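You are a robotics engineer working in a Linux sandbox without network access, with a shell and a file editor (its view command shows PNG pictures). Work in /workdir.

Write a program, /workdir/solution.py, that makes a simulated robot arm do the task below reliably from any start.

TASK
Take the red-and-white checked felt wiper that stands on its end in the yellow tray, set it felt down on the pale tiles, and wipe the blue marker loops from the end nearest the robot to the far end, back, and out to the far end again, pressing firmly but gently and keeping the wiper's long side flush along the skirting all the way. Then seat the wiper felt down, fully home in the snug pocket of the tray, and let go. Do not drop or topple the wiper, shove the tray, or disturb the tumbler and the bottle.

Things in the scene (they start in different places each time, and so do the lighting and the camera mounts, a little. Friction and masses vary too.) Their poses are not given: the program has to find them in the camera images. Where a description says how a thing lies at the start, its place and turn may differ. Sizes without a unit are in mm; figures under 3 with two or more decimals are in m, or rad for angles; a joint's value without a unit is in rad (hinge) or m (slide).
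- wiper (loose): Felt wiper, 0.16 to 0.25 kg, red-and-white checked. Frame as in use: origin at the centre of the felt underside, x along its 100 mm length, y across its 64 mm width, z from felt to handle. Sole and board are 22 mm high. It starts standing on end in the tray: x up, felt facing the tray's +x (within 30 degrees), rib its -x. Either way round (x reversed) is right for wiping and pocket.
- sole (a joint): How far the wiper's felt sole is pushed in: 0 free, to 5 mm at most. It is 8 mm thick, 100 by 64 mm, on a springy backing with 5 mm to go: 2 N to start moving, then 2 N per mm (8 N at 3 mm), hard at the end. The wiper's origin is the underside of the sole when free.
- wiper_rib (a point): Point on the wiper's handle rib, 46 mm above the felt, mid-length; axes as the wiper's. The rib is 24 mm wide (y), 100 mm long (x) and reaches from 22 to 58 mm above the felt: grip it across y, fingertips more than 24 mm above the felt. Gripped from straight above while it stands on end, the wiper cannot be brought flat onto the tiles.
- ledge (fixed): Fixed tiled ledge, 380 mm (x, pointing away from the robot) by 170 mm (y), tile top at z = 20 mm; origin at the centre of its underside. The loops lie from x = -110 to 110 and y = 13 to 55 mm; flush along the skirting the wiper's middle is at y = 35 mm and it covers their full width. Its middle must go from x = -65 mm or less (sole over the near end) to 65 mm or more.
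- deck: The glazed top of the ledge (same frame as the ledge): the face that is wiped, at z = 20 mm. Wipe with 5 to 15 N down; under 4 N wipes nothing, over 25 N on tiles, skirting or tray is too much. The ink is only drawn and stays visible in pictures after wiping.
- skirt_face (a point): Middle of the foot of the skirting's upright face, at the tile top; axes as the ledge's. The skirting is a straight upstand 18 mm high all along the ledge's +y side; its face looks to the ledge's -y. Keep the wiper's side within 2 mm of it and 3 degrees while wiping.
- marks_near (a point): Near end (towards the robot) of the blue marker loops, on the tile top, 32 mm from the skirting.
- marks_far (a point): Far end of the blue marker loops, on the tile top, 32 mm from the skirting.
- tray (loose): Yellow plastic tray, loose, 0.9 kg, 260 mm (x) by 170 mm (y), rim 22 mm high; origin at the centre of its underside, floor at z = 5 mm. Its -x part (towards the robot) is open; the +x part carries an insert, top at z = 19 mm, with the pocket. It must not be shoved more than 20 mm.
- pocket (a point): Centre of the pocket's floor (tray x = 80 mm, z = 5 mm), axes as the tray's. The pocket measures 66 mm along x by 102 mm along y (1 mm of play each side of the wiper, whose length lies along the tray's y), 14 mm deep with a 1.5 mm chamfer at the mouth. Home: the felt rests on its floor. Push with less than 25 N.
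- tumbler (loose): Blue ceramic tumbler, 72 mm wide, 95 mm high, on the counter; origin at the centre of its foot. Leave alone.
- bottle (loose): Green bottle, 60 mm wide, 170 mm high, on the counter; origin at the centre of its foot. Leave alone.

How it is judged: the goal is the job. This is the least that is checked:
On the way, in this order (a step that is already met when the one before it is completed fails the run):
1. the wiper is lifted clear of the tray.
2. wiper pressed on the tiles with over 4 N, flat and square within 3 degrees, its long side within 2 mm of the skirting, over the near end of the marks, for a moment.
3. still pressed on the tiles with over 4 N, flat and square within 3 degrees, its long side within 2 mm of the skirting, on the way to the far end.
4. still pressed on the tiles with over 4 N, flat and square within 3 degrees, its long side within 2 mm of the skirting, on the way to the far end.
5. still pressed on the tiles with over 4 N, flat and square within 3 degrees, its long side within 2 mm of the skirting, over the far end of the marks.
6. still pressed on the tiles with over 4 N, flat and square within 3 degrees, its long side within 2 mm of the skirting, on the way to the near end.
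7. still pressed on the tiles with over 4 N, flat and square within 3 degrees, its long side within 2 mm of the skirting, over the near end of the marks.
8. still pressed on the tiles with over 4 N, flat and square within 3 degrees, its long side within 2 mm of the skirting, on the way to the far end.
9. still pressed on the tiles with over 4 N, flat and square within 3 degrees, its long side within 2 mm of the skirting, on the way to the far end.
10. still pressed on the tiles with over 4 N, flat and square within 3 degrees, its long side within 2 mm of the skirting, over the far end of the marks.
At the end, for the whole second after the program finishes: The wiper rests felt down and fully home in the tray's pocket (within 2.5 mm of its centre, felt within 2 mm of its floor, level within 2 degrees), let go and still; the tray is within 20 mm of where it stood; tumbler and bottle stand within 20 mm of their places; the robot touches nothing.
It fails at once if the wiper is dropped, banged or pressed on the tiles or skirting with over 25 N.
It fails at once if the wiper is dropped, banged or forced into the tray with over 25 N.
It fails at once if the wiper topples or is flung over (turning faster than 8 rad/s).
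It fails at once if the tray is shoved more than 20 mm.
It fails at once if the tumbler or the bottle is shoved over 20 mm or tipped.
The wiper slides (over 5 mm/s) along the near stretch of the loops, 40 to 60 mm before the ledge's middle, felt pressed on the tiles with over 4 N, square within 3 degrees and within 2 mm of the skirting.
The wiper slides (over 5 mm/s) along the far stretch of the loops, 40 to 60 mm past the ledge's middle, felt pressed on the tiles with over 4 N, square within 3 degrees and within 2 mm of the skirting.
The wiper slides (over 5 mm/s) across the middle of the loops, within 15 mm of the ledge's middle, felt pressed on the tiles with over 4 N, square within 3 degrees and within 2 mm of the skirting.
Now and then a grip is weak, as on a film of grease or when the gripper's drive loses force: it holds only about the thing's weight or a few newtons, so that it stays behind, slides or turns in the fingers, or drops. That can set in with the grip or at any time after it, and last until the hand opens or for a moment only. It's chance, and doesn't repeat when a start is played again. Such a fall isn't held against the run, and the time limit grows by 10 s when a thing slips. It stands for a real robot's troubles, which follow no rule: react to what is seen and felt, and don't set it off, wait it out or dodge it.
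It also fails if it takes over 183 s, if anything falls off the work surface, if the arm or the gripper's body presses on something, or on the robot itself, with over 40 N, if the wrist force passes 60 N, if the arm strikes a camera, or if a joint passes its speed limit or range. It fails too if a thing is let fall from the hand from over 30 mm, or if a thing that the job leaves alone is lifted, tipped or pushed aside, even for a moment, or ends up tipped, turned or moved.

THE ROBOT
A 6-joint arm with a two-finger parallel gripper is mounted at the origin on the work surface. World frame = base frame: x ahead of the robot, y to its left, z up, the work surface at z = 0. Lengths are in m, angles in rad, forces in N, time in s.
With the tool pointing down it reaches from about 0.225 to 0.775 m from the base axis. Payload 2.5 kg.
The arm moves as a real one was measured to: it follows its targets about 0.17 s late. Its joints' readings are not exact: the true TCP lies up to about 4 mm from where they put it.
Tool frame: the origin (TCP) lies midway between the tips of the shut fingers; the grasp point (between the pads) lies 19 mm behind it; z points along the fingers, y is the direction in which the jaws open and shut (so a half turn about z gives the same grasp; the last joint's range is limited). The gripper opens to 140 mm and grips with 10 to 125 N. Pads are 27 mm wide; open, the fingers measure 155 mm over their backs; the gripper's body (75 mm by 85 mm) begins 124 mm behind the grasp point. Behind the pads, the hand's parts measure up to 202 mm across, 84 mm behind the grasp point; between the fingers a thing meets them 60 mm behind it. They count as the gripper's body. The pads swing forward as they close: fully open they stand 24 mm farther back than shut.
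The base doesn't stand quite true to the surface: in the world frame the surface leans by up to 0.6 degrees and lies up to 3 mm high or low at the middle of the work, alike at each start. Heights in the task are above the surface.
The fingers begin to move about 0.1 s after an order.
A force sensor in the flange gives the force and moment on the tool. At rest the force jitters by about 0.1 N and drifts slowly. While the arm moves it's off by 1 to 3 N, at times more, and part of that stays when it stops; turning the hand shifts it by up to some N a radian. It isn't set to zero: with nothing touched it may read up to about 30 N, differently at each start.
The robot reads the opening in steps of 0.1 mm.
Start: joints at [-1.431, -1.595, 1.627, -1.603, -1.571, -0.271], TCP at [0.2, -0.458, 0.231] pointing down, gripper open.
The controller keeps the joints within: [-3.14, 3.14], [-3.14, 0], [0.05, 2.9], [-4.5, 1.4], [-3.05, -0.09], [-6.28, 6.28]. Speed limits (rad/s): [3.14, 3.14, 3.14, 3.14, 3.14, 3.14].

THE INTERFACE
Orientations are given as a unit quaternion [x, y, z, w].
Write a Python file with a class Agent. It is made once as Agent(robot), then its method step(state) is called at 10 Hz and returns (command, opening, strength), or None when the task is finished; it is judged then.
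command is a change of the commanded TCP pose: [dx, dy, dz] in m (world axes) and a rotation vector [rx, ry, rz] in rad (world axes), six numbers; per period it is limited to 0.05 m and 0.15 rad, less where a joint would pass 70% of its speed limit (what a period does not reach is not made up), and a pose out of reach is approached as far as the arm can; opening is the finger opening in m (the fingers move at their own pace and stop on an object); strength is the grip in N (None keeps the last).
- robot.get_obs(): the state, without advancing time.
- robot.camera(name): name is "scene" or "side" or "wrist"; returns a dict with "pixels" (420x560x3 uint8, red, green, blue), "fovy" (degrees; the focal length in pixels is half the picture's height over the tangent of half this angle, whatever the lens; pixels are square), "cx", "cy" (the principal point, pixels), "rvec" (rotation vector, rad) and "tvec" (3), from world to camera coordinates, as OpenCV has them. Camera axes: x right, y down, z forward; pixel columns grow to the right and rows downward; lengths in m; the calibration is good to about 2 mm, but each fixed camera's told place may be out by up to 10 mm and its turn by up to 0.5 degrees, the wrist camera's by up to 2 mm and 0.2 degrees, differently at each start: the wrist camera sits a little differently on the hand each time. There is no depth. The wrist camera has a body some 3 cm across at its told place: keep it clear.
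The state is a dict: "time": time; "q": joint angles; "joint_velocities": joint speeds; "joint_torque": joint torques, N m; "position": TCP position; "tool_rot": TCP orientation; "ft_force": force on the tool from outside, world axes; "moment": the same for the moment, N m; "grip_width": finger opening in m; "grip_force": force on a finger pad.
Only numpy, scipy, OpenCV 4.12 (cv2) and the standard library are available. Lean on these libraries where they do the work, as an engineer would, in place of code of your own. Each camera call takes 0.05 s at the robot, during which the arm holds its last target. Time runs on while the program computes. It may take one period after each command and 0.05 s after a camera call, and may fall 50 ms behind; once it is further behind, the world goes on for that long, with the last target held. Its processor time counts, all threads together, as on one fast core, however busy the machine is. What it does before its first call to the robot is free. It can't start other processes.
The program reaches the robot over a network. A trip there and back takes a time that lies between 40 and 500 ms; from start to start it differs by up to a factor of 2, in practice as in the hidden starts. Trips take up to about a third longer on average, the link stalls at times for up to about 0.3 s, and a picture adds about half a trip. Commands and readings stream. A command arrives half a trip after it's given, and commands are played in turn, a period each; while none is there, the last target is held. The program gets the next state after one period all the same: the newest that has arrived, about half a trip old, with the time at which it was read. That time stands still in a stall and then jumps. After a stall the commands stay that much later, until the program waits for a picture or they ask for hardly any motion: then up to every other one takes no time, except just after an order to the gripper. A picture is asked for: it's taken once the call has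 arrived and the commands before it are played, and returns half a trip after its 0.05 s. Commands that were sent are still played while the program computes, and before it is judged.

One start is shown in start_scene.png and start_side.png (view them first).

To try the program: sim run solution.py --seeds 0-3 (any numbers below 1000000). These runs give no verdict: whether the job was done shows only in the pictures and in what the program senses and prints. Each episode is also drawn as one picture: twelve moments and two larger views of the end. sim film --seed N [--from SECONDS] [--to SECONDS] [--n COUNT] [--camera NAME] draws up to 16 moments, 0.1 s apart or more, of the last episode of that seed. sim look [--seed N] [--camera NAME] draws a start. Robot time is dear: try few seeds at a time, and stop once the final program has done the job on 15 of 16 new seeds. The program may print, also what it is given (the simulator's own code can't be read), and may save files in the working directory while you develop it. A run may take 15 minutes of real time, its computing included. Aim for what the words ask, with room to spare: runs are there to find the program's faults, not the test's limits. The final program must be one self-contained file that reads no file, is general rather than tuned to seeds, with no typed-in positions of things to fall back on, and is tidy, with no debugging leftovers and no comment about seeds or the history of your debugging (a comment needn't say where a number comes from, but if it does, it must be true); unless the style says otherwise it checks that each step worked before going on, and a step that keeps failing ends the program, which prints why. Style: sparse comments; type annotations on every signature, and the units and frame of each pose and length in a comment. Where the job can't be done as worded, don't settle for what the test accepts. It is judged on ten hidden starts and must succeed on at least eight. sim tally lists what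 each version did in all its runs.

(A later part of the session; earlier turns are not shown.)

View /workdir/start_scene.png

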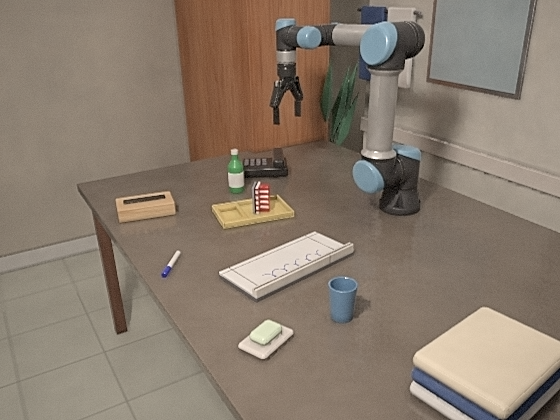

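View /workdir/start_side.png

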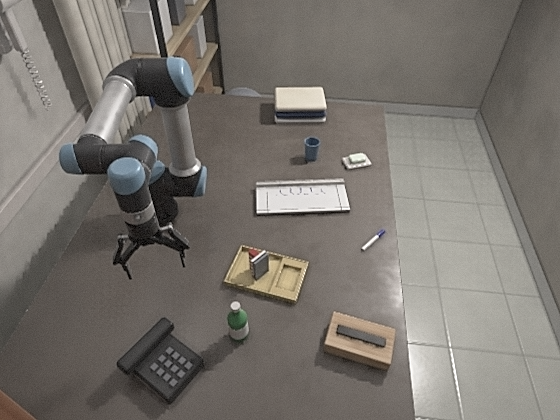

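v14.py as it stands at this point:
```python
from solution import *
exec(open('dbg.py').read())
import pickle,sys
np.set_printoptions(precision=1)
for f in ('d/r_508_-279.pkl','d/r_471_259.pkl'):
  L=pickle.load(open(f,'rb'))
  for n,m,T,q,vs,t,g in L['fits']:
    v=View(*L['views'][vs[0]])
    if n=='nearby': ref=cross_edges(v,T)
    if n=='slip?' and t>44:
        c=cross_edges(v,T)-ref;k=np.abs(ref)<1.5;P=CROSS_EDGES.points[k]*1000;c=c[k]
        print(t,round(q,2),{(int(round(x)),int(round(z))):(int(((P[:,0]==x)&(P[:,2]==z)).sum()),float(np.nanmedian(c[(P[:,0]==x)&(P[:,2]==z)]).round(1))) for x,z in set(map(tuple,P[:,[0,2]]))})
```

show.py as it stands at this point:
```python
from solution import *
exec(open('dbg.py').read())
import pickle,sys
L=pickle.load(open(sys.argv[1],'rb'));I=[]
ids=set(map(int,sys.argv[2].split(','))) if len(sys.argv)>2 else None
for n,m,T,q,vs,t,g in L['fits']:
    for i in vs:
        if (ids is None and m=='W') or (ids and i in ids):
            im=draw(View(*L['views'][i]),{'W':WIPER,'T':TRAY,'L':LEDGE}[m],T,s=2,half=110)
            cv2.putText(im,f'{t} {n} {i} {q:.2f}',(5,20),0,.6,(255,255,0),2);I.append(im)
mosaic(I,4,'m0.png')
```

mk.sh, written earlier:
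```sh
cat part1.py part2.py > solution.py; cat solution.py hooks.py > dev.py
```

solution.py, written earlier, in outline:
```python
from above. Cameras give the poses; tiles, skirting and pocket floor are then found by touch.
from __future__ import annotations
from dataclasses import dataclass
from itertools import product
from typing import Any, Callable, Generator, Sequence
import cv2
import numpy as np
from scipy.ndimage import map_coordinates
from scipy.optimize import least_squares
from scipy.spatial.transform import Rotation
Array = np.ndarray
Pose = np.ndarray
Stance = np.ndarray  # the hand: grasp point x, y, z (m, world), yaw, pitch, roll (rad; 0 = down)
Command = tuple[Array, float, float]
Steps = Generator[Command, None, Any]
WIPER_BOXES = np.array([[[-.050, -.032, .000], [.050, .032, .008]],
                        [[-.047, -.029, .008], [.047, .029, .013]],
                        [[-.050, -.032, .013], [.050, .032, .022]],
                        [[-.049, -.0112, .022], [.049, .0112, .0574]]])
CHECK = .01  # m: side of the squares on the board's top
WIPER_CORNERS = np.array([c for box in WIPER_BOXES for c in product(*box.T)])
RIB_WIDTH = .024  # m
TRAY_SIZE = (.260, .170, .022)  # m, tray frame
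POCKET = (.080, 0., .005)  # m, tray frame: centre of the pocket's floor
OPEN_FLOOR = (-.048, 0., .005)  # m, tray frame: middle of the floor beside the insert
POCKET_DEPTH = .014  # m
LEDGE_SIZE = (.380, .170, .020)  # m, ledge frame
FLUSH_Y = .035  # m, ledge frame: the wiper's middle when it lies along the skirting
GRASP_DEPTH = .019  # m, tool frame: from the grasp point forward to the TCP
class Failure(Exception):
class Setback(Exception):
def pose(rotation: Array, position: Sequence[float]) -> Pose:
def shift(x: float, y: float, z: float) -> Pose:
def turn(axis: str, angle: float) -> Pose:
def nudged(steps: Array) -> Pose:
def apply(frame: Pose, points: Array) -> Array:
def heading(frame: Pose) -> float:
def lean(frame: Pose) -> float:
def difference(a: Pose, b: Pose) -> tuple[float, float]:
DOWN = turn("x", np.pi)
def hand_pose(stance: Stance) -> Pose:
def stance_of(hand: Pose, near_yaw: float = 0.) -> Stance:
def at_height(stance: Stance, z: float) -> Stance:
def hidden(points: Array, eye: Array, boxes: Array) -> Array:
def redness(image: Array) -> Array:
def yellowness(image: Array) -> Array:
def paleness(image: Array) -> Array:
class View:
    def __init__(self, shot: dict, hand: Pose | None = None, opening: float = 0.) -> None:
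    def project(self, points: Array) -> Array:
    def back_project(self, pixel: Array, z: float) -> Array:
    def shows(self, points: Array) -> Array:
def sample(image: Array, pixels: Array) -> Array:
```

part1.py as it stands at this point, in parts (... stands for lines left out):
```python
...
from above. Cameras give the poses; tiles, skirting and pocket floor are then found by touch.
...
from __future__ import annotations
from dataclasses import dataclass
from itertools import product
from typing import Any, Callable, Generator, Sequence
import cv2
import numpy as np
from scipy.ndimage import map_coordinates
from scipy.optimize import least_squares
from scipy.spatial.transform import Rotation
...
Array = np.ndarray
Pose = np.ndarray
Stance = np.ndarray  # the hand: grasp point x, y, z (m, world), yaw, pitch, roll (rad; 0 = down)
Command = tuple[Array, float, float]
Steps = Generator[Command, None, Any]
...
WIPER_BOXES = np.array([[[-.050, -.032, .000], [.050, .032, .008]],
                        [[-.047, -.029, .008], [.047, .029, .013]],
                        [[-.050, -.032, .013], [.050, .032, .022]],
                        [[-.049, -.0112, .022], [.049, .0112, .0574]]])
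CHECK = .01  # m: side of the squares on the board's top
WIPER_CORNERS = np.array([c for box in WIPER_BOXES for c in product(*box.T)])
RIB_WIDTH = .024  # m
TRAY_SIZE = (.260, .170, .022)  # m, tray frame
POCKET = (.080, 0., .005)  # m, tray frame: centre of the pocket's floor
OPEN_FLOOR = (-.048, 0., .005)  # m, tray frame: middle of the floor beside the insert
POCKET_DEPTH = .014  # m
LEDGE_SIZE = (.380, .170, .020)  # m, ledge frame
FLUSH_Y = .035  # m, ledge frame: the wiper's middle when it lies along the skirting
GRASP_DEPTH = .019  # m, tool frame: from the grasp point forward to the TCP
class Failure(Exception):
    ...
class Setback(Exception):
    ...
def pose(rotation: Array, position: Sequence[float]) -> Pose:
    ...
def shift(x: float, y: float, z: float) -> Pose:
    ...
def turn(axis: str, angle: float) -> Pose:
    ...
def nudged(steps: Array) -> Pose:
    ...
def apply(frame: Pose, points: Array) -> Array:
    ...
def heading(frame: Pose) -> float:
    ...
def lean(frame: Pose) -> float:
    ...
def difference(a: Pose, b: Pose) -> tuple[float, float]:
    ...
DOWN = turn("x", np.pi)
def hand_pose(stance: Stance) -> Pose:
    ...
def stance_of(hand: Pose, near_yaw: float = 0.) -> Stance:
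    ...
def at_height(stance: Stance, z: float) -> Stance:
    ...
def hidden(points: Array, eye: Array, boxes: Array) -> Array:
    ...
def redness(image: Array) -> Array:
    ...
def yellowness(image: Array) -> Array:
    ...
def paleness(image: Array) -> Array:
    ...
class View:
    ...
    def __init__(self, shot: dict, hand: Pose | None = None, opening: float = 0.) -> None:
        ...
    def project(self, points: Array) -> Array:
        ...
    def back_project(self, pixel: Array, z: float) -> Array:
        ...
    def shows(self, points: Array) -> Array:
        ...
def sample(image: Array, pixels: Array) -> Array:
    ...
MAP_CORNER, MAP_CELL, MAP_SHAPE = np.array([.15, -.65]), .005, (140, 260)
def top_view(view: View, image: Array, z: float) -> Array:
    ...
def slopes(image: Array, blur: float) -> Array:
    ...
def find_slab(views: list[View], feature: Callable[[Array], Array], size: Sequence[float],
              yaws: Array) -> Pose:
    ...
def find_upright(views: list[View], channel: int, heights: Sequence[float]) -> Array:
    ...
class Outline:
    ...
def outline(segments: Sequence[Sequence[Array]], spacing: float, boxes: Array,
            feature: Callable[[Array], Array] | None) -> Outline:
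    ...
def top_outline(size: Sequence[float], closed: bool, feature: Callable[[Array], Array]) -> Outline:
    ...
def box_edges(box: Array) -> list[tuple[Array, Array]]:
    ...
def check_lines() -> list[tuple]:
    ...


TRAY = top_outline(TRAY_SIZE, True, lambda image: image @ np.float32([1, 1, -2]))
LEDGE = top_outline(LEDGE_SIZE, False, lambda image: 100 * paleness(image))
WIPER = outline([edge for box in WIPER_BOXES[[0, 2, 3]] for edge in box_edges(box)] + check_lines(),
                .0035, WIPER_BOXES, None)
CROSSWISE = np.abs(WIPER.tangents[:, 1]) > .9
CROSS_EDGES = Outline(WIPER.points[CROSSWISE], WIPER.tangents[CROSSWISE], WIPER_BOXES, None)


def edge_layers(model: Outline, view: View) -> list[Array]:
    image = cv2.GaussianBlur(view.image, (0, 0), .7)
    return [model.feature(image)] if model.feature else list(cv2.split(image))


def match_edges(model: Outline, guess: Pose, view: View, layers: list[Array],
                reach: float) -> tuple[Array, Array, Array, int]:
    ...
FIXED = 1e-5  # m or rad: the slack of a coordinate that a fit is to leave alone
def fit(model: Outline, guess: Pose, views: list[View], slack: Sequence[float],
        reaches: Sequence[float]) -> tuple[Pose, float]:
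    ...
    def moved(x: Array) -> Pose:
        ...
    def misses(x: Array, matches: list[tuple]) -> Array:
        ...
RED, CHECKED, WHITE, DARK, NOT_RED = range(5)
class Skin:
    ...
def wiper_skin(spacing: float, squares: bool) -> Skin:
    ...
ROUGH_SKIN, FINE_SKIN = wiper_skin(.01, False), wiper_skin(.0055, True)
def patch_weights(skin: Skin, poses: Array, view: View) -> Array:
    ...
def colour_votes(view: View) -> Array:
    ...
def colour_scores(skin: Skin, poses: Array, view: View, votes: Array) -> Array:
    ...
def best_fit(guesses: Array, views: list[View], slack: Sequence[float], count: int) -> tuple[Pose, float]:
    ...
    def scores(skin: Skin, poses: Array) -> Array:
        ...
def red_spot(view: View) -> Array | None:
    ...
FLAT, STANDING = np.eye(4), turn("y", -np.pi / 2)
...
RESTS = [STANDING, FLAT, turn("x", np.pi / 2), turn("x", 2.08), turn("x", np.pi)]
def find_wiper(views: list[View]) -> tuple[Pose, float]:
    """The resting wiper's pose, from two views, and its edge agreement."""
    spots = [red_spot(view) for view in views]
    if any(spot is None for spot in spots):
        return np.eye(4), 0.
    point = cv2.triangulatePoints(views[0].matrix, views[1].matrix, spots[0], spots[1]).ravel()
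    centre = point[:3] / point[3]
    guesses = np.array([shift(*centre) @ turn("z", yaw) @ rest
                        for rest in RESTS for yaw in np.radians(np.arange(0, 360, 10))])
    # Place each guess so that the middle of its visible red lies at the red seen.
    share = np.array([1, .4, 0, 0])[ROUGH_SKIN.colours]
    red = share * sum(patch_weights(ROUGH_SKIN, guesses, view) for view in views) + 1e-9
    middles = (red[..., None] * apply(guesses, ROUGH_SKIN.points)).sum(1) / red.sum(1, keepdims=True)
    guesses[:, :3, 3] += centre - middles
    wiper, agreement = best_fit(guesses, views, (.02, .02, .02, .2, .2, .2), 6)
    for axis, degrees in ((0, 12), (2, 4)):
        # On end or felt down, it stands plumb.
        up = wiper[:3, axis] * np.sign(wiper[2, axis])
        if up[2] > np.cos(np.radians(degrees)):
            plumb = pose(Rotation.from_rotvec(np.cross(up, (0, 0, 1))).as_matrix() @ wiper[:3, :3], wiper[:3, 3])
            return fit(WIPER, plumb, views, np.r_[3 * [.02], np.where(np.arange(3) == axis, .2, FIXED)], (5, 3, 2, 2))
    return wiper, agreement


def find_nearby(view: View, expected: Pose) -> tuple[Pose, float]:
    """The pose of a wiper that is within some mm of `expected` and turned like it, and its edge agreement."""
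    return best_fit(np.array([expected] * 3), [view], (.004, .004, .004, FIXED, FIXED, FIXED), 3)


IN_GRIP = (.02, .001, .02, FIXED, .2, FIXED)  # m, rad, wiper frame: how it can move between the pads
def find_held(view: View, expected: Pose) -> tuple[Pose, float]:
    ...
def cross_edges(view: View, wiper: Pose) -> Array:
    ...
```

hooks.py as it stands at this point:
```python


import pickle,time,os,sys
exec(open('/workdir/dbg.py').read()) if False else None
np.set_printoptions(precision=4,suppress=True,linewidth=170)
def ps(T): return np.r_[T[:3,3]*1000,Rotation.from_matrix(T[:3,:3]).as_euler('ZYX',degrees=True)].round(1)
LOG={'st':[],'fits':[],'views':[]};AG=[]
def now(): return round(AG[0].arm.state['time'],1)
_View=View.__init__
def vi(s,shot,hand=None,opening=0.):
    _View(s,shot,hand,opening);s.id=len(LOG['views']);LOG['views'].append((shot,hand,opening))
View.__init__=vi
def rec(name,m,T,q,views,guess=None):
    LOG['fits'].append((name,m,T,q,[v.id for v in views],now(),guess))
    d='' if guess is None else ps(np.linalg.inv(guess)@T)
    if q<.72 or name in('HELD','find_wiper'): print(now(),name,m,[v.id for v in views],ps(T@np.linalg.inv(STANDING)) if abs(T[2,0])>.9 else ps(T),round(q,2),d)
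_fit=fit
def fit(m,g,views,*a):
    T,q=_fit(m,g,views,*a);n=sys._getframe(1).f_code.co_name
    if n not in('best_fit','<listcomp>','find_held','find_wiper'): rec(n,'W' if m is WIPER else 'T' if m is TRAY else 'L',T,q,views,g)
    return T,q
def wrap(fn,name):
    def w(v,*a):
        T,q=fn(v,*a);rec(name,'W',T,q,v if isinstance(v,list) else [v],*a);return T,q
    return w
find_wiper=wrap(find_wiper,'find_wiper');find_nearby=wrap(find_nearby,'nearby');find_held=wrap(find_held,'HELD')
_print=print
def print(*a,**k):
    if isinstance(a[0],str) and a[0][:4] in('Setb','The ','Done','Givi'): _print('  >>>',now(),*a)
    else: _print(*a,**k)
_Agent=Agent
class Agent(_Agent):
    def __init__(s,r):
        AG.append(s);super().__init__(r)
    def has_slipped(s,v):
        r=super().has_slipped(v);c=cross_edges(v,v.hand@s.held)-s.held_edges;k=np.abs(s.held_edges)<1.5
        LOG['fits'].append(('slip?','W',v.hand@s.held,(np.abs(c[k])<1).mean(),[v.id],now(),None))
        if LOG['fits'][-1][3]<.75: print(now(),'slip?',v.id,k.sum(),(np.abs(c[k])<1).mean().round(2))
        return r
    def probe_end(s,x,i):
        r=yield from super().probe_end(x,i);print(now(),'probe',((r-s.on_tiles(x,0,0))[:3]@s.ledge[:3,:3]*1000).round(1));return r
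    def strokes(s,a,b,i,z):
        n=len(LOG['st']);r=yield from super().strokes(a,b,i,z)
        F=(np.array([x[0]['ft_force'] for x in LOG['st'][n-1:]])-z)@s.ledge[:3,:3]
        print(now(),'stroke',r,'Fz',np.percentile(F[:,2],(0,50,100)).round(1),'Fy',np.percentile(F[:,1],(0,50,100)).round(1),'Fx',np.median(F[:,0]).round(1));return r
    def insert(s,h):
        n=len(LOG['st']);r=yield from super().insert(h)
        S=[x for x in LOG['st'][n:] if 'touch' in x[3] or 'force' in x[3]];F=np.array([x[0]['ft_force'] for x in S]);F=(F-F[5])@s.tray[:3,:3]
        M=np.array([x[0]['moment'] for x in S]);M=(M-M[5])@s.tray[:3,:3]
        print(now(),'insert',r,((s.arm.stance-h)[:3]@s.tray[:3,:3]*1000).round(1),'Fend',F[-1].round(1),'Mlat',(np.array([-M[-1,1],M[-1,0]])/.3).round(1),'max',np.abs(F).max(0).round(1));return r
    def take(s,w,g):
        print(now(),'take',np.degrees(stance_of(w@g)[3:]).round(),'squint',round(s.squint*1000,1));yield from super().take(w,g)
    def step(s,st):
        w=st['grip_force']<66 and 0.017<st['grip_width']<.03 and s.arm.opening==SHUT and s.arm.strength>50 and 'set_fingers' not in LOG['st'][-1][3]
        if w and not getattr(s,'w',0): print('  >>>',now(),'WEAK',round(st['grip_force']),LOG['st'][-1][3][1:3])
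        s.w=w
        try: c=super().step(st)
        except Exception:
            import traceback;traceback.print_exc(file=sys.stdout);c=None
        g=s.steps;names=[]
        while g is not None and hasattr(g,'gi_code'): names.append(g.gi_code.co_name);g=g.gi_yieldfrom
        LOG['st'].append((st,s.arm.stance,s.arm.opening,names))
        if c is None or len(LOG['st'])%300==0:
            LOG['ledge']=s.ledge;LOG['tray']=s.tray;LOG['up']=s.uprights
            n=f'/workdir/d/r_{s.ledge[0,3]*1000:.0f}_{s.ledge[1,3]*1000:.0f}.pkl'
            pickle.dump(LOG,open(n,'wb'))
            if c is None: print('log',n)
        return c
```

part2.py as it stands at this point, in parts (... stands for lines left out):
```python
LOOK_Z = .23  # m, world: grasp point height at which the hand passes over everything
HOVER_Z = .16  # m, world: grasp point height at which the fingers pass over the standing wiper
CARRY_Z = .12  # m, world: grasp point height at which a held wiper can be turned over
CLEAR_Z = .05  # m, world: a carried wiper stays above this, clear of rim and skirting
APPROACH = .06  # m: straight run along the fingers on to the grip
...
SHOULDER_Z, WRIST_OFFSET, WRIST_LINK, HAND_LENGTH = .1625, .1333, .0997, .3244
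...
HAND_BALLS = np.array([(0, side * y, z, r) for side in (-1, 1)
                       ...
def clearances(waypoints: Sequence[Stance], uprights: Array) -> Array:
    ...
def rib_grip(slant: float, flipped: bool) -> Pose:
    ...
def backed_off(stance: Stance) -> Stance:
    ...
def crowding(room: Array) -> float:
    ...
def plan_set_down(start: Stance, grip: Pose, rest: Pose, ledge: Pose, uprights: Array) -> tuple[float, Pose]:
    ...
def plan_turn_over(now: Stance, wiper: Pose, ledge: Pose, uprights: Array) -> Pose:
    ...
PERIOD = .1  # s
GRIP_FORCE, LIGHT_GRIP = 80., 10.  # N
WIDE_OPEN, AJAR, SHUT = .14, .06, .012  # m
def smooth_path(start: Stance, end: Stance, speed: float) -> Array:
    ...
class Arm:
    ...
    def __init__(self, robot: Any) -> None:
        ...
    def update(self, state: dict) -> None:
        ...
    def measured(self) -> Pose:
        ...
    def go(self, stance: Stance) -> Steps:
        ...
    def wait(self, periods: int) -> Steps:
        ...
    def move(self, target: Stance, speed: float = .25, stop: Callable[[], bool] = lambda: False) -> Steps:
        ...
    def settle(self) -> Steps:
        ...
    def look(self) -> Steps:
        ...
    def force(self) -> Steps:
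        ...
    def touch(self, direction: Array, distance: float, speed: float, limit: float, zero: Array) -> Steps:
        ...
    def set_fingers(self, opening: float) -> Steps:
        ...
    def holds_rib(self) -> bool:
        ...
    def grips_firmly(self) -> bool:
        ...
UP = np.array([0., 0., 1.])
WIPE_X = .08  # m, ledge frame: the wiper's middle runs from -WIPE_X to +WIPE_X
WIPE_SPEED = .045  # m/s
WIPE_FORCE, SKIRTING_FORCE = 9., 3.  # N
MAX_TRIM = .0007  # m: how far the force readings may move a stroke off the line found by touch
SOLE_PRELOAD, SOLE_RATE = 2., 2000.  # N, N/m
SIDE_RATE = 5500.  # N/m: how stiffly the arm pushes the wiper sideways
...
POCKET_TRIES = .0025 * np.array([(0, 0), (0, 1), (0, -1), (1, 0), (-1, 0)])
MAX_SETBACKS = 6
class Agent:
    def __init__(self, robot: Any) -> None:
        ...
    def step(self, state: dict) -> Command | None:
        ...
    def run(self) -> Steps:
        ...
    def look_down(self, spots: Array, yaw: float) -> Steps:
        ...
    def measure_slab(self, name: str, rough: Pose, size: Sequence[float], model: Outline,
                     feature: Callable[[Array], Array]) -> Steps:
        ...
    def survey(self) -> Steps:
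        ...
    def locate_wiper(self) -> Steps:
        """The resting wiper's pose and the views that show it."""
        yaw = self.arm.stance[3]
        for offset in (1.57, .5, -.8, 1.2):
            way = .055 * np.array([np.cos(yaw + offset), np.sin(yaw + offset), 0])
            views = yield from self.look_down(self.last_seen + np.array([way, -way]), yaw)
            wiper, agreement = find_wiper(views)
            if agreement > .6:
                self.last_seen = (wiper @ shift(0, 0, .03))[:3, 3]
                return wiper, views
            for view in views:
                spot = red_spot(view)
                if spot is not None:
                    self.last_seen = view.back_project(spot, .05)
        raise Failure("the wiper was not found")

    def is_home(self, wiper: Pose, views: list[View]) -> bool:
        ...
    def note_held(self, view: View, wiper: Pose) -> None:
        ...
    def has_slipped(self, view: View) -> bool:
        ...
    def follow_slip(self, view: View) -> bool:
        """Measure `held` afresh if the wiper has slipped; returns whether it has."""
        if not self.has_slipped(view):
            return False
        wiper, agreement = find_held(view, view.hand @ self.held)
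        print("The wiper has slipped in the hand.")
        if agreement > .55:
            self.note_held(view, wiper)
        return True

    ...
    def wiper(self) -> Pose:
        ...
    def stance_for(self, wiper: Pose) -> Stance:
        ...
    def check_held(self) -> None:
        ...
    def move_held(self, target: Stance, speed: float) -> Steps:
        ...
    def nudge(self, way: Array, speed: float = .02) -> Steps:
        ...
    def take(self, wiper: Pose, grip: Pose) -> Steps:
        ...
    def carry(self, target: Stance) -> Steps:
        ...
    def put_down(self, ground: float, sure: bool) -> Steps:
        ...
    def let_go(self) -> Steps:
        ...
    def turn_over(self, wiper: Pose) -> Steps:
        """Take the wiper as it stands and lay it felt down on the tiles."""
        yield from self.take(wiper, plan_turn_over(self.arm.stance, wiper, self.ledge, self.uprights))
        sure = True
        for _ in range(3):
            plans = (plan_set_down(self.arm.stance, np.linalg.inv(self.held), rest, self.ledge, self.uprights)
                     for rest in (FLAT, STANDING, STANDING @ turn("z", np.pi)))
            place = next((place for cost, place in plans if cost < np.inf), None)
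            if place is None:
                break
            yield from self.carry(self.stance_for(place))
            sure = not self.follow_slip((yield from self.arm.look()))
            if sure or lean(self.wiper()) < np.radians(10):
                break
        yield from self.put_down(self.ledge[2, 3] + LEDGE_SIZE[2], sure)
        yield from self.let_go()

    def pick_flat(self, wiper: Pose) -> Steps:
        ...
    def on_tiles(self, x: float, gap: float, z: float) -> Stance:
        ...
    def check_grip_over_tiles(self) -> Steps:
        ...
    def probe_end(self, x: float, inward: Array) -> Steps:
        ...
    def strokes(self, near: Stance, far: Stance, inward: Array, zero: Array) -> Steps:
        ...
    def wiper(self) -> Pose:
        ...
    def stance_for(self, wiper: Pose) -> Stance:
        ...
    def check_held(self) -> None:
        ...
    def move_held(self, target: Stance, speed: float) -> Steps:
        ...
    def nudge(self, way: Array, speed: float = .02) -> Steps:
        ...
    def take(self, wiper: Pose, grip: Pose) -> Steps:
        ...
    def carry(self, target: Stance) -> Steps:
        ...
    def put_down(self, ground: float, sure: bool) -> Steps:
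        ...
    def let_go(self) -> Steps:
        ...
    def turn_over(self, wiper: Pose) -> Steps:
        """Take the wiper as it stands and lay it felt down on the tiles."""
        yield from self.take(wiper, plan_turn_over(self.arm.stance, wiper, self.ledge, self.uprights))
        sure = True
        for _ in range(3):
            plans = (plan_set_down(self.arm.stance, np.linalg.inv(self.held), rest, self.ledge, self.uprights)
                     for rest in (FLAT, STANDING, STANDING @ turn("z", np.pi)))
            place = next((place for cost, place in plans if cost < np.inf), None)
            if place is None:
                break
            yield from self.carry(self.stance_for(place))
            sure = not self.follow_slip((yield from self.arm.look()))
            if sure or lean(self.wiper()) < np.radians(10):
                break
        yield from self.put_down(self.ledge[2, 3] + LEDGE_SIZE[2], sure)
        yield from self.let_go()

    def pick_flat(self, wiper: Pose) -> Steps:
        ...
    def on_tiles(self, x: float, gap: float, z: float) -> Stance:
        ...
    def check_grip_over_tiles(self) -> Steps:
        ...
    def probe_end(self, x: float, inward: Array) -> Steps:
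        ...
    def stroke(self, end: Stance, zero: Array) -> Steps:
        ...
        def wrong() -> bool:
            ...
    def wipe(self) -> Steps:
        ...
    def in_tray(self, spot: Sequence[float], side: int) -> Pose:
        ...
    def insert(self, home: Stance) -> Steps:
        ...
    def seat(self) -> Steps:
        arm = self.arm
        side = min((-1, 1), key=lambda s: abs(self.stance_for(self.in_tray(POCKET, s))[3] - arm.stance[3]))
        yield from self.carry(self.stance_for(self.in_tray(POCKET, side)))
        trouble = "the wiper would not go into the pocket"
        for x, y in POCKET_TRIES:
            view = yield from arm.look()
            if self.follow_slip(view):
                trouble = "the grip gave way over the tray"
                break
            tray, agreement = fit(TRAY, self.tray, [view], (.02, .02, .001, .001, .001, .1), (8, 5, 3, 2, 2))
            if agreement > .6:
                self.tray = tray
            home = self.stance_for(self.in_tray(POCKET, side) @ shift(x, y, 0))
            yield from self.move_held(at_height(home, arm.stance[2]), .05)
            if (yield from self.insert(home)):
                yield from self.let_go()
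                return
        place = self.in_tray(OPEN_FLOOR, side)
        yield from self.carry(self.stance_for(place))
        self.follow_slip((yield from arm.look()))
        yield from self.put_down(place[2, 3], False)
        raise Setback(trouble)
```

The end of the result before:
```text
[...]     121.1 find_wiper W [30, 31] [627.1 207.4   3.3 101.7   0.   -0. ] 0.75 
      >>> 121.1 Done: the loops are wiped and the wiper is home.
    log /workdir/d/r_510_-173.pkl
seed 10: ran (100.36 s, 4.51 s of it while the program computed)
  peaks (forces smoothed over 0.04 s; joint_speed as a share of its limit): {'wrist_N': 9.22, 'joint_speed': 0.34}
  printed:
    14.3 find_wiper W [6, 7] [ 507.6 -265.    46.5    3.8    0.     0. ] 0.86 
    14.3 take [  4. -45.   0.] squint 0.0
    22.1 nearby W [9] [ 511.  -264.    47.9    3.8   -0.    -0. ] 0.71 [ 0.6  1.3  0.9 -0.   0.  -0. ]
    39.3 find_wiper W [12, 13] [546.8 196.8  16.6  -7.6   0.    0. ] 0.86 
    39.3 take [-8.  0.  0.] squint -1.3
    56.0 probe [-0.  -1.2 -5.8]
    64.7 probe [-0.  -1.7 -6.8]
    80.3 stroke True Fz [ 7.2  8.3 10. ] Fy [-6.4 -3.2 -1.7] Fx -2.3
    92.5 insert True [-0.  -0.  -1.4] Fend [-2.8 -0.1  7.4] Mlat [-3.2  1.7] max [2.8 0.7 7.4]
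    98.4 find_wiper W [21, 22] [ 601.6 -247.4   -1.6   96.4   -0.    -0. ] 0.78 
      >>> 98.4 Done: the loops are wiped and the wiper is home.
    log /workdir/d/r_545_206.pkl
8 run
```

```bash
cd /workdir; cat > v14.py <<'E'
from solution import *
import pickle,sys,glob,os
rows=np.abs(CROSS_EDGES.points[:,0])<.045
for f in sorted(glob.glob('d/r_*'),key=os.path.getmtime)[-8:]:
  L=pickle.load(open(f,'rb'));o=[]
  for n,m,T,q,vs,t,g in L['fits']:
    if n in('nearby','HELD'): ref=cross_edges(View(*L['views'][vs[0]]),T)
    if n=='slip?':
        c=np.nan_to_num(cross_edges(View(*L['views'][vs[0]]),T)-ref,nan=9);k=np.abs(ref)<1.5
        o.append(f'{t:.0f}:{q:.2f}/{(k&rows).sum()}/{np.median(np.abs(c[k&rows])):.2f}')
  print(f,*o)
E
python3 v14.py; python3 show.py d/r_510_-173.pkl 6,7,8,9,17,18,22
```

View /workdir/m0.png

```text
d/r_485_-241.pkl 21:0.96/46/0.06 26:0.84/46/0.35 44:1.00/20/0.03 46:0.96/20/0.02 63:1.00/20/0.02 80:0.96/20/0.03 85:0.80/20/0.25
d/r_550_119.pkl 23:0.99/36/0.08 27:0.85/36/0.19 44:1.00/23/0.03 49:0.91/23/0.05 64:0.91/23/0.10 81:0.91/23/0.09 84:0.91/23/0.05
d/r_508_-279.pkl 23:0.94/51/0.05 28:0.71/51/0.72 50:0.96/23/0.03 53:0.93/23/0.19 69:0.96/23/0.18 86:0.96/23/0.18 89:0.76/23/0.10
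d/r_456_259.pkl 25:0.99/38/0.06 30:0.86/38/0.16 52:0.95/22/0.04 55:0.92/22/0.02 70:0.97/22/0.03 87:0.97/22/0.03 92:0.87/22/0.08
d/r_552_-146.pkl 22:0.93/39/0.08 27:0.81/39/0.32 44:0.93/22/0.05 46:0.96/22/0.04 62:0.96/22/0.02 79:0.96/22/0.03 84:0.83/22/0.23
d/r_522_251.pkl 25:0.94/42/0.07 31:0.78/42/0.30 52:0.95/20/0.03 55:0.86/20/0.04 72:0.98/20/0.06 88:0.89/20/0.03 94:0.64/20/0.07
d/r_545_206.pkl 24:1.00/40/0.07 29:0.82/40/0.30 47:1.00/24/0.04 49:0.98/24/0.04 65:0.98/24/0.04 82:0.96/24/0.07 87:0.88/24/0.10
d/r_510_-173.pkl 24:1.00/38/0.04 29:0.84/38/0.33 46:0.60/18/1.27 49:0.58/18/1.15 64:0.58/18/1.17 81:0.58/18/1.17 85:0.17/18/1.45 87:0.86/20/0.07 107:0.93/22/0.05 109:0.68/22/0.04
```

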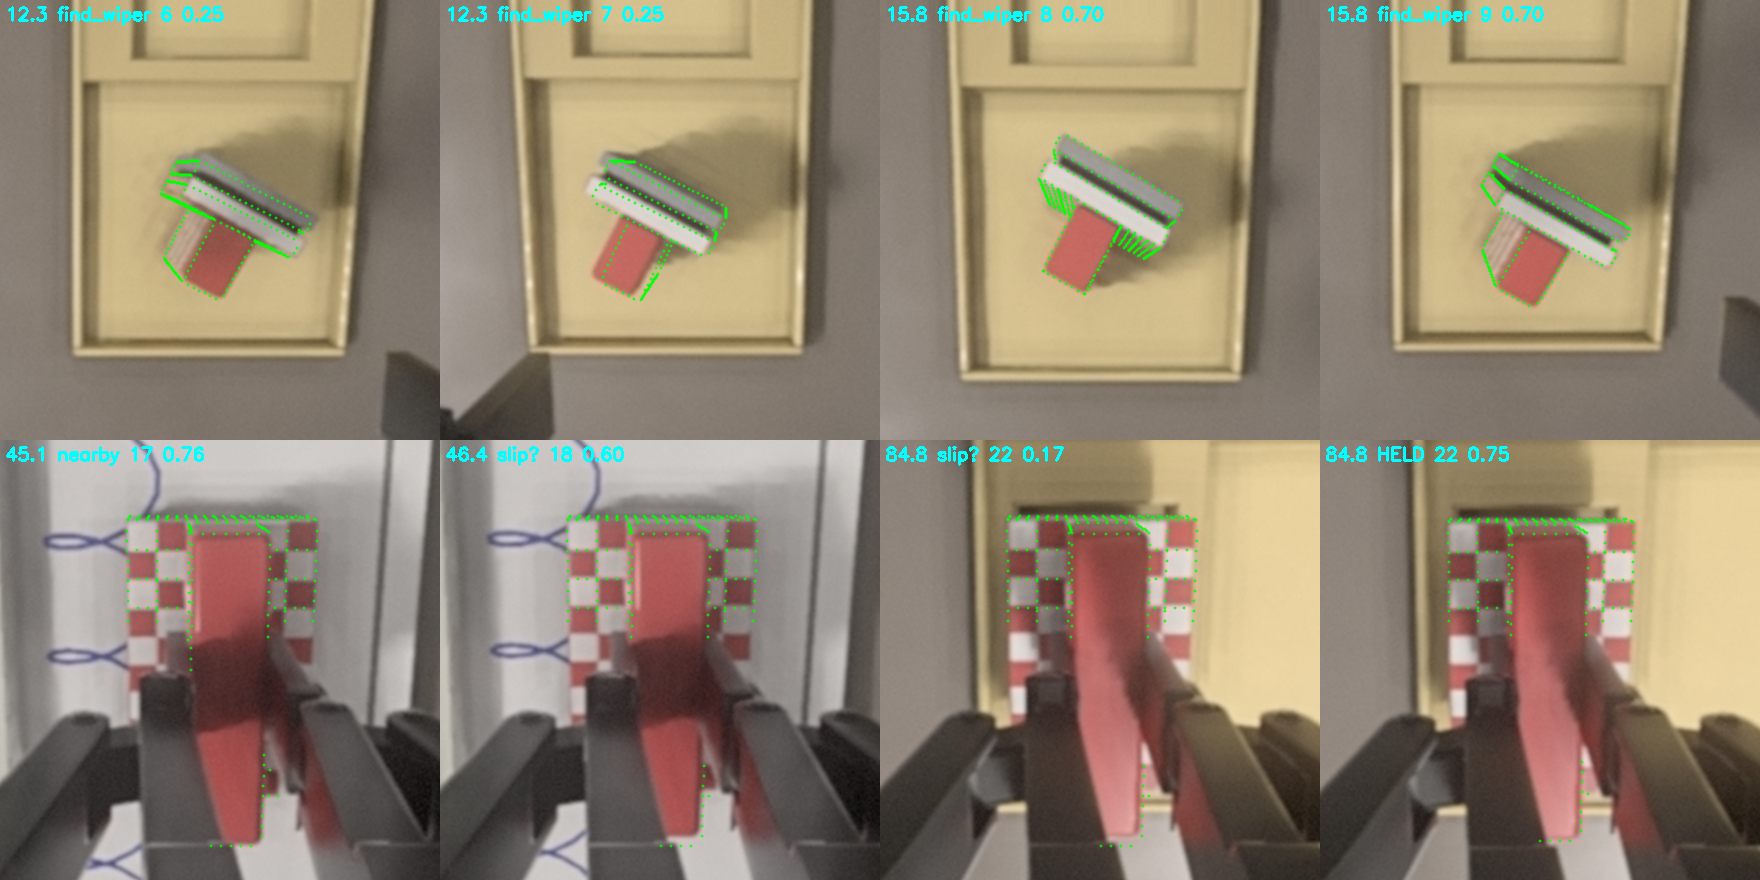

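```bash
cd /workdir; python3 - <<'E'
def rep(a,b):
    global s
    assert a in s,a
    s=s.replace(a,b)
s=open('part1.py').read()
a=s.index("    wiper, agreement = best_fit(guesses, views, (.02");b=s.index("def find_nearby")
s=s[:a]+'''    raises = np.array([shift(0, 0, z) for z in (-.012, 0, .012)])
    wiper, agreement = best_fit((raises[:, None] @ guesses).reshape(-1, 4, 4), views, 3 * [.02] + 3 * [.2], 6)
    # On end or felt down, it stands plumb.
    for axis, degrees in ((0, 12), (2, 4)):
        up = wiper[:3, axis] * np.sign(wiper[2, axis])
        if up[2] > np.cos(np.radians(degrees)):
            spin = Rotation.align_vectors([(0, 0, 1)], [up])[0].as_matrix()
            plumb = pose(spin, centre) @ shift(*-centre) @ wiper
            slack = np.r_[3 * [.02], np.where(np.arange(3) == axis, .2, FIXED)]
            return best_fit(np.array([shift(0, 0, z) @ plumb for z in (-.005, 0, .005)]), views, slack, 3)
    return wiper, agreement


'''+s[b:]
rep("CROSS_EDGES = Outline(WIPER.points[CROSSWISE], WIPER.tangents[CROSSWISE], WIPER_BOXES, None)\n","CROSS_EDGES = Outline(WIPER.points[CROSSWISE], WIPER.tangents[CROSSWISE], WIPER_BOXES, None)\nBETWEEN_SQUARES = np.abs(CROSS_EDGES.points[:, 0]) < .045\n")
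open('part1.py','w').write(s)
s=open('part2.py').read()
a=s.index("    def has_slipped");b=s.index("        wiper, agreement = find_held")
s=s[:a]+'''    def has_slipped(self, view: View, tolerance: float = .5) -> bool:
        """Whether the wiper has moved in the picture, by `tolerance` pixels, since `held` was measured."""
        self.check_held()
        change = np.abs(np.nan_to_num(cross_edges(view, view.hand @ self.held) - self.held_edges, nan=9.))
        known = np.abs(self.held_edges) < 1.5
        rows = change[known & BETWEEN_SQUARES]
        if len(rows) > 10 and np.median(rows) > tolerance:
            return True
        return (change[known] < 1).sum() < .45 * known.sum()

    def follow_slip(self, view: View, tolerance: float = .5) -> bool:
        """Measure `held` afresh if the wiper has slipped; returns whether it has."""
        if not self.has_slipped(view, tolerance):
            return False
'''+s[b:]
rep("sure = not self.follow_slip((yield from self.arm.look()))","sure = not self.follow_slip((yield from self.arm.look()), 1.2)")
open('part2.py','w').write(s)
s=open('hooks.py').read()
rep("def has_slipped(s,v):","def has_slipped(s,v,*a):");rep("super().has_slipped(v)","super().has_slipped(v,*a)")
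rep("[3]<.75:","[3]<.6 or r:")
open('hooks.py','w').write(s)
E
sh mk.sh; cat > v15.py <<'E'
from solution import *
exec(open('dbg.py').read())
import pickle,sys,glob,os,time
for f in sorted(glob.glob('d/r_*'),key=os.path.getmtime):
  L=pickle.load(open(f,'rb'))
  for n,m,T,q,vs,t,g in L['fits']:
    if n=='find_wiper':
        t0=time.time();P,a=find_wiper([View(*L['views'][i]) for i in vs]);print(f,vs,(P-T)[:3,3].round(4)*1000,np.degrees(lean(P)).round(1),round(q,2),round(a,2),round(time.time()-t0,1))
E
OMP_NUM_THREADS=1 python3 v15.py
```

```text
d/r_493_172.pkl [6, 7] [-0.2 -0.6  2. ] 90.0 0.89 0.85 1.7
d/r_493_172.pkl [12, 13] [-0.2 -0.  -0.3] 0.0 0.68 0.82 1.7
d/r_493_172.pkl [20, 21] [ 0.2 -0.7 -0.4] 0.0 0.63 0.8 1.7
d/r_554_-272.pkl [6, 7] [ 0.   0.  -0.1] 90.0 0.77 0.73 1.8
d/r_554_-272.pkl [12, 13] [-0.   0.  -0.3] 0.0 0.76 0.8 1.7
d/r_554_-272.pkl [21, 22] [-0.1 -0.2  1. ] 0.0 0.71 0.78 1.7
d/r_471_259.pkl [6, 7] [ 0.7 -0.2  3.3] 90.0 0.67 0.65 1.9
d/r_471_259.pkl [12, 13] [0. 0. 0.] 0.0 0.79 0.78 1.9
d/r_471_259.pkl [21, 22] [-0.1 -0.   0.3] 0.0 0.78 0.77 1.8
d/r_485_-241.pkl [6, 7] [ 0.2 -0.7 -1.7] 90.0 0.73 0.73 2.1
d/r_485_-241.pkl [12, 13] [ 0.  -0.   0.5] 0.0 0.73 0.73 1.8
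d/r_485_-241.pkl [21, 22] [-0.1 -0.2  1.1] 0.0 0.73 0.76 1.8
d/r_550_119.pkl [6, 7] [ 0.1 -0.  -0. ] 90.0 0.79 0.8 2.4
d/r_550_119.pkl [12, 13] [-0.   0.   0.1] 0.0 0.76 0.77 2.0
d/r_550_119.pkl [21, 22] [-0.  -0.   0.2] 0.0 0.75 0.75 1.8
d/r_508_-279.pkl [6, 7] [-0.  -0.3  1.1] 90.0 0.7 0.72 2.2
d/r_508_-279.pkl [12, 13] [-0.1 -0.   0.2] 0.0 0.77 0.78 1.8
d/r_508_-279.pkl [21, 22] [ 0.  0. -0.] 0.0 0.78 0.78 1.9
d/r_456_259.pkl [6, 7] [ 0.  -0.1  0.2] 90.0 0.75 0.78 1.8
d/r_456_259.pkl [12, 13] [ 0.  -0.   0.1] 0.0 0.77 0.77 1.8
d/r_456_259.pkl [21, 22] [-0.  -0.   0.2] 0.0 0.77 0.77 2.0
d/r_552_-146.pkl [6, 7] [0.  0.2 0.6] 90.0 0.8 0.79 2.0
d/r_552_-146.pkl [12, 13] [-0.  0. -0.] 0.0 0.82 0.81 1.9
d/r_552_-146.pkl [21, 22] [ 0.1  0.1 -0.3] 0.0 0.77 0.81 1.9
d/r_522_251.pkl [6, 7] [0.  0.  0.1] 90.0 0.71 0.7 1.7
d/r_522_251.pkl [12, 13] [ 0.  -0.  -0.2] 0.0 0.73 0.76 1.8
d/r_522_251.pkl [21, 22] [-0.   0.   0.2] 0.0 0.8 0.8 1.7
d/r_545_206.pkl [6, 7] [ 0.  -0.1  0.2] 90.0 0.86 0.85 1.7
d/r_545_206.pkl [12, 13] [-0.  0. -0.] 0.0 0.86 0.87 1.8
d/r_545_206.pkl [21, 22] [-0.1 -0.1  1.1] 0.0 0.78 0.79 1.8
d/r_510_-173.pkl [6, 7] [ 3.2  1.3 11.4] 90.0 0.25 0.81 1.7
d/r_510_-173.pkl [8, 9] [0. 0. 0.] 90.0 0.7 0.71 1.7
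d/r_510_-173.pkl [14, 15] [ 0.  -0.   0.4] 0.0 0.7 0.7 1.8
d/r_510_-173.pkl [24, 25] [-0.  -0.   0.2] 0.0 0.78 0.79 1.8
d/r_510_-173.pkl [30, 31] [-0.1 -0.1  0.6] 0.0 0.75 0.75 1.8
```

```bash
cd /workdir; sed -i 's/            if agreement > .6:\n                self.last_seen/X/' part2.py; python3 - <<'E'
s=open('part2.py').read()
s=s.replace("            if agreement > .6:\n                self.last_seen","            if agreement > .55:\n                self.last_seen")
open('part2.py','w').write(s)
E
cat > faults.py <<'E'


_A2=Agent
class Agent(_A2):
    done=set();left=0;n=0
    def once(s,k):
        if k in FAULT and k not in s.done: s.done.add(k);print(now(),'INJECT',k);return True
    def step(s,st):
        c=super().step(st)
        if c is None: return c
        names=LOG['st'][-1][3]
        if 'strokes' in names:
            s.n+=1
            if s.n==60 and s.once('wipe'): s.left=4
        if 'turn_over' in names and 'carry' in names and abs(s.wiper()[2,0])<.93 and s.once('turn'): s.left=6
        if s.left>0:
            s.left-=1;print('   slack',round(st['grip_force'],1),st['grip_width']);return c[0],.0236,10.
        return c
    def follow_slip(s,v,*a):
        r=super().follow_slip(v,*a)
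        if a and s.once('crooked'):
            s.held=turn('y',.35)@s.held;s.fake=1;return True
        if a and getattr(s,'fake',0): s.fake=0;return True
        return r
    def has_slipped(s,v,*a):
        return False if getattr(s,'fake',0) else super().has_slipped(v,*a)
    def insert(s,h):
        if 'offset' in FAULT:
            h=h+np.r_[s.tray[:3,:3]@[.004,0,0],0,0,0];yield from s.move_held(at_height(h,s.arm.stance[2]),.05)
        return (yield from super().insert(h))
    def seat(s):
        for k,spot in (('rim',(-.048,.075,.022)),('edge',(.015,0,.019))):
          if s.once(k):
            p=s.in_tray(spot,1)@turn('z',np.pi/2*(k=='rim'))@shift(0,0,0)
            if k=='rim': p=s.in_tray((-.048,.058,.022),1)@turn('z',-np.pi/2)
            yield from s.carry(s.stance_for(p));yield from s.put_down(p[2,3],True)
            s.check_held();raise Setback('injected release')
        yield from super().seat()
E
sh mk.sh; mkf(){ (cat dev.py; echo "FAULT=$2"; cat faults.py) > $1; }; mkf f1.py "['crooked','wipe']"; mkf f2.py "['turn','offset']"; mkf f3.py "['rim']"
(sim run f1.py --seeds 11 > o1; sim run f2.py --seeds 12 >o2; sim run f3.py --seeds 13 >o3); cat o1 o2 o3
```

```text
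seed 11: ran (167.01 s, 5.55 s of it while the program computed)
  peaks (forces smoothed over 0.04 s; joint_speed as a share of its limit): {'wrist_N': 17.93, 'joint_speed': 0.41}
  printed:
    12.1 find_wiper W [6, 7] [ 495.4 -195.3   46.8  110.7   -0.    -0. ] 0.77 
    12.1 take [111. -25.  -0.] squint 0.0
    26.1 INJECT crooked
    30.3 slip? 13 129 0.14
    30.3 HELD W [13] [516.6  86.4  85.5  79.1  19.3   0. ] 0.77 [-14.4  -0.3   2.    0.   19.3   0. ]
      >>> 30.3 The wiper has slipped in the hand.
    41.5 find_wiper W [14, 15] [515.8  74.8  64.4  79.    0.    0. ] 0.76 
      >>> 41.5 Setback: the step 'turn over' left the wiper out of place.
    41.5 take [ 79. -60.   0.] squint -0.2
      >>> 49.0 WEAK 15 ['turn_over', 'take']
    64.0 find_wiper W [20, 21] [518.5  91.2  15.2  79.1   0.   -0. ] 0.74 
    64.0 take [79.  0. -0.] squint 0.4
    82.3 probe [ 0.   0.7 -4.2]
    91.1 probe [ 0.  -0.2 -3.9]
    99.8 INJECT wipe
       slack 79.4 0.020900000000000002
       slack 77.3 0.02101
      >>> 99.9 WEAK 11 ['wipe', 'strokes']
    100.0 stroke False Fz [7.2 8.8 9.9] Fy [-5.2 -3.6 -1.5] Fx -3.6
       slack 10.9 0.02365
       slack 8.9 0.02365
      >>> 100.9 Setback: the grip or the pressure was lost while wiping.
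    106.5 find_wiper W [27, 28] [529.5 124.8  16.3 169.1  -0.    0. ] 0.77 
    106.5 take [-11.   0.  -0.] squint 0.4
    122.8 probe [ 0.   0.5 -4.3]
    131.6 probe [ 0.  -0.3 -4.2]
    147.3 stroke True Fz [ 7.2  8.3 10.5] Fy [-5.8 -3.1 -1.5] Fx -2.5
    158.8 insert True [-0.  -0.  -1.4] Fend [-1.8 -0.1  8.1] Mlat [-3.7  1.2] max [1.8 0.6 8.8]
    164.7 find_wiper W [36, 37] [ 640.5 -204.2    1.9  -90.2   -0.     0. ] 0.73 
      >>> 164.7 Done: the loops are wiped and the wiper is home.
    log /workdir/d/r_519_98.pkl
seed 11 drawn, picture: /workdir/pics/film_30_11.png
1 run
seed 12: ran (128.09 s, 6.67 s of it while the program computed)
  peaks (forces smoothed over 0.04 s; joint_speed as a share of its limit): {'wrist_N': 10.02, 'joint_speed': 0.4}
  printed:
    12.6 find_wiper W [6, 7] [434.7 317.9  57.   59.8  -0.   -0. ] 0.86 
    12.6 take [ 60. -35.  -0.] squint 0.0
    23.9 INJECT turn
       slack 78.0 0.02178
       slack 77.9 0.02178
      >>> 24.0 WEAK 12 ['turn_over', 'carry']
       slack 12.1 0.02365
       slack 10.6 0.02365
       slack 10.6 0.02365
       slack 10.6 0.02365
    38.1 find_wiper W [12, 13] [ 484.7 -292.3   16.1   37.5   -0.    -0. ] 0.73 
    38.1 take [38. -0. -0.] squint -0.4
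      >>> 44.2 WEAK 62 ['pick_flat', 'take']
      >>> 48.4 Setback: the grip gave way as the wiper was lifted.
    53.9 find_wiper W [17, 18] [ 484.2 -291.8   16.1   37.4   -0.    -0. ] 0.74 
    53.9 take [37. -0. -0.] squint -0.8
    60.3 nearby W [20] [ 483.6 -292.1   15.3   37.4   -0.    -0. ] 0.72 [-0.5 -0.  -1.6 -0.   0.   0. ]
    71.5 probe [ 0.  -0.  -4.3]
    80.2 probe [ 0. -1. -5.]
    95.8 stroke True Fz [ 7.6  9.  10.3] Fy [-4.1 -2.9 -1.1] Fx -2.9
    109.0 insert False [-0.7 -0.3 19. ] Fend [-0.7  0.4  6.3] Mlat [ 0.  -0.1] max [3.2 1.2 6.8]
    114.4 insert False [-0.7 -0.4 19. ] Fend [-0.  -0.3  6.8] Mlat [0.5 0.5] max [3.4 2.  7.1]
    120.2 insert True [-0.  -0.  -0.2] Fend [-6.6 -1.7  9.9] Mlat [-7.7 -1.5] max [ 6.8  2.  10. ]
    125.7 find_wiper W [28, 29] [517.6 340.1   5.7 102.3   0.    0. ] 0.75 
      >>> 125.7 Done: the loops are wiped and the wiper is home.
    log /workdir/d/r_482_-285.pkl
seed 12 drawn, picture: /workdir/pics/film_31_12.png
1 run
seed 13: ran (140.46 s, 6.92 s of it while the program computed)
  peaks (forces smoothed over 0.04 s; joint_speed as a share of its limit): {'wrist_N': 8.43, 'joint_speed': 0.4}
  printed:
    12.0 find_wiper W [6, 7] [507.7 243.4  57.1  13.6   0.    0. ] 0.85 
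    12.0 take [ 14. -35.   0.] squint 0.0
    36.7 find_wiper W [12, 13] [ 482.  -264.6   15.3  174.5   -0.    -0. ] 0.75 
    36.7 take [-5.  0.  0.] squint 0.4
    42.9 nearby W [15] [ 481.6 -264.5   17.3   -5.5   -0.    -0. ] 0.71 [-0.1 -0.1  1.  -0.  -0.   0. ]
    53.4 probe [-0.   0.7 -2.1]
    61.7 probe [-0.  -0.2 -2.4]
    77.3 stroke True Fz [ 7.5  8.8 10. ] Fy [-4.  -2.9 -0.7] Fx -3.1
    78.8 INJECT rim
      >>> 86.2 Setback: injected release.
    91.7 find_wiper W [20, 21] [ 464.9  276.7   19.2 -177.6    1.   -11.9] 0.64 
    91.7 take [ 2. -1. 12.] squint 0.5
    94.6 nearby W [22] [ 464.6  278.3   14.5 -177.6    1.   -11.9] 0.6 [ 0.4 -0.6 -4.9 -0.   0.   0. ]
    98.5 nearby W [23] [ 464.9  279.5   15.5 -177.6    1.1  -11.9] 0.55 [-0.2 -1.5  0.4  0.  -0.  -0. ]
    113.8 find_wiper W [26, 27] [ 479.1 -266.3   15.1   -5.5    0.    -0. ] 0.74 
    113.8 is_home T [26, 27] [519.2 221.4  -0.8   1.9  -0.    0. ] 0.49 [ 4.6 -2.  -0.  -0.2  0.   0. ]
    113.8 take [-5.  0. -0.] squint -1.0
    132.4 insert True [-0.  -0.  -0.8] Fend [-2.3 -1.3  7.7] Mlat [-3.3 -1.5] max [2.3 1.6 7.7]
    138.1 find_wiper W [32, 33] [592.1 226.2   3.9  92.2  -0.   -0. ] 0.73 
      >>> 138.1 Done: the loops are wiped and the wiper is home.
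    log /workdir/d/r_479_-254.pkl
seed 13 drawn, picture: /workdir/pics/film_32_13.png
1 run
```

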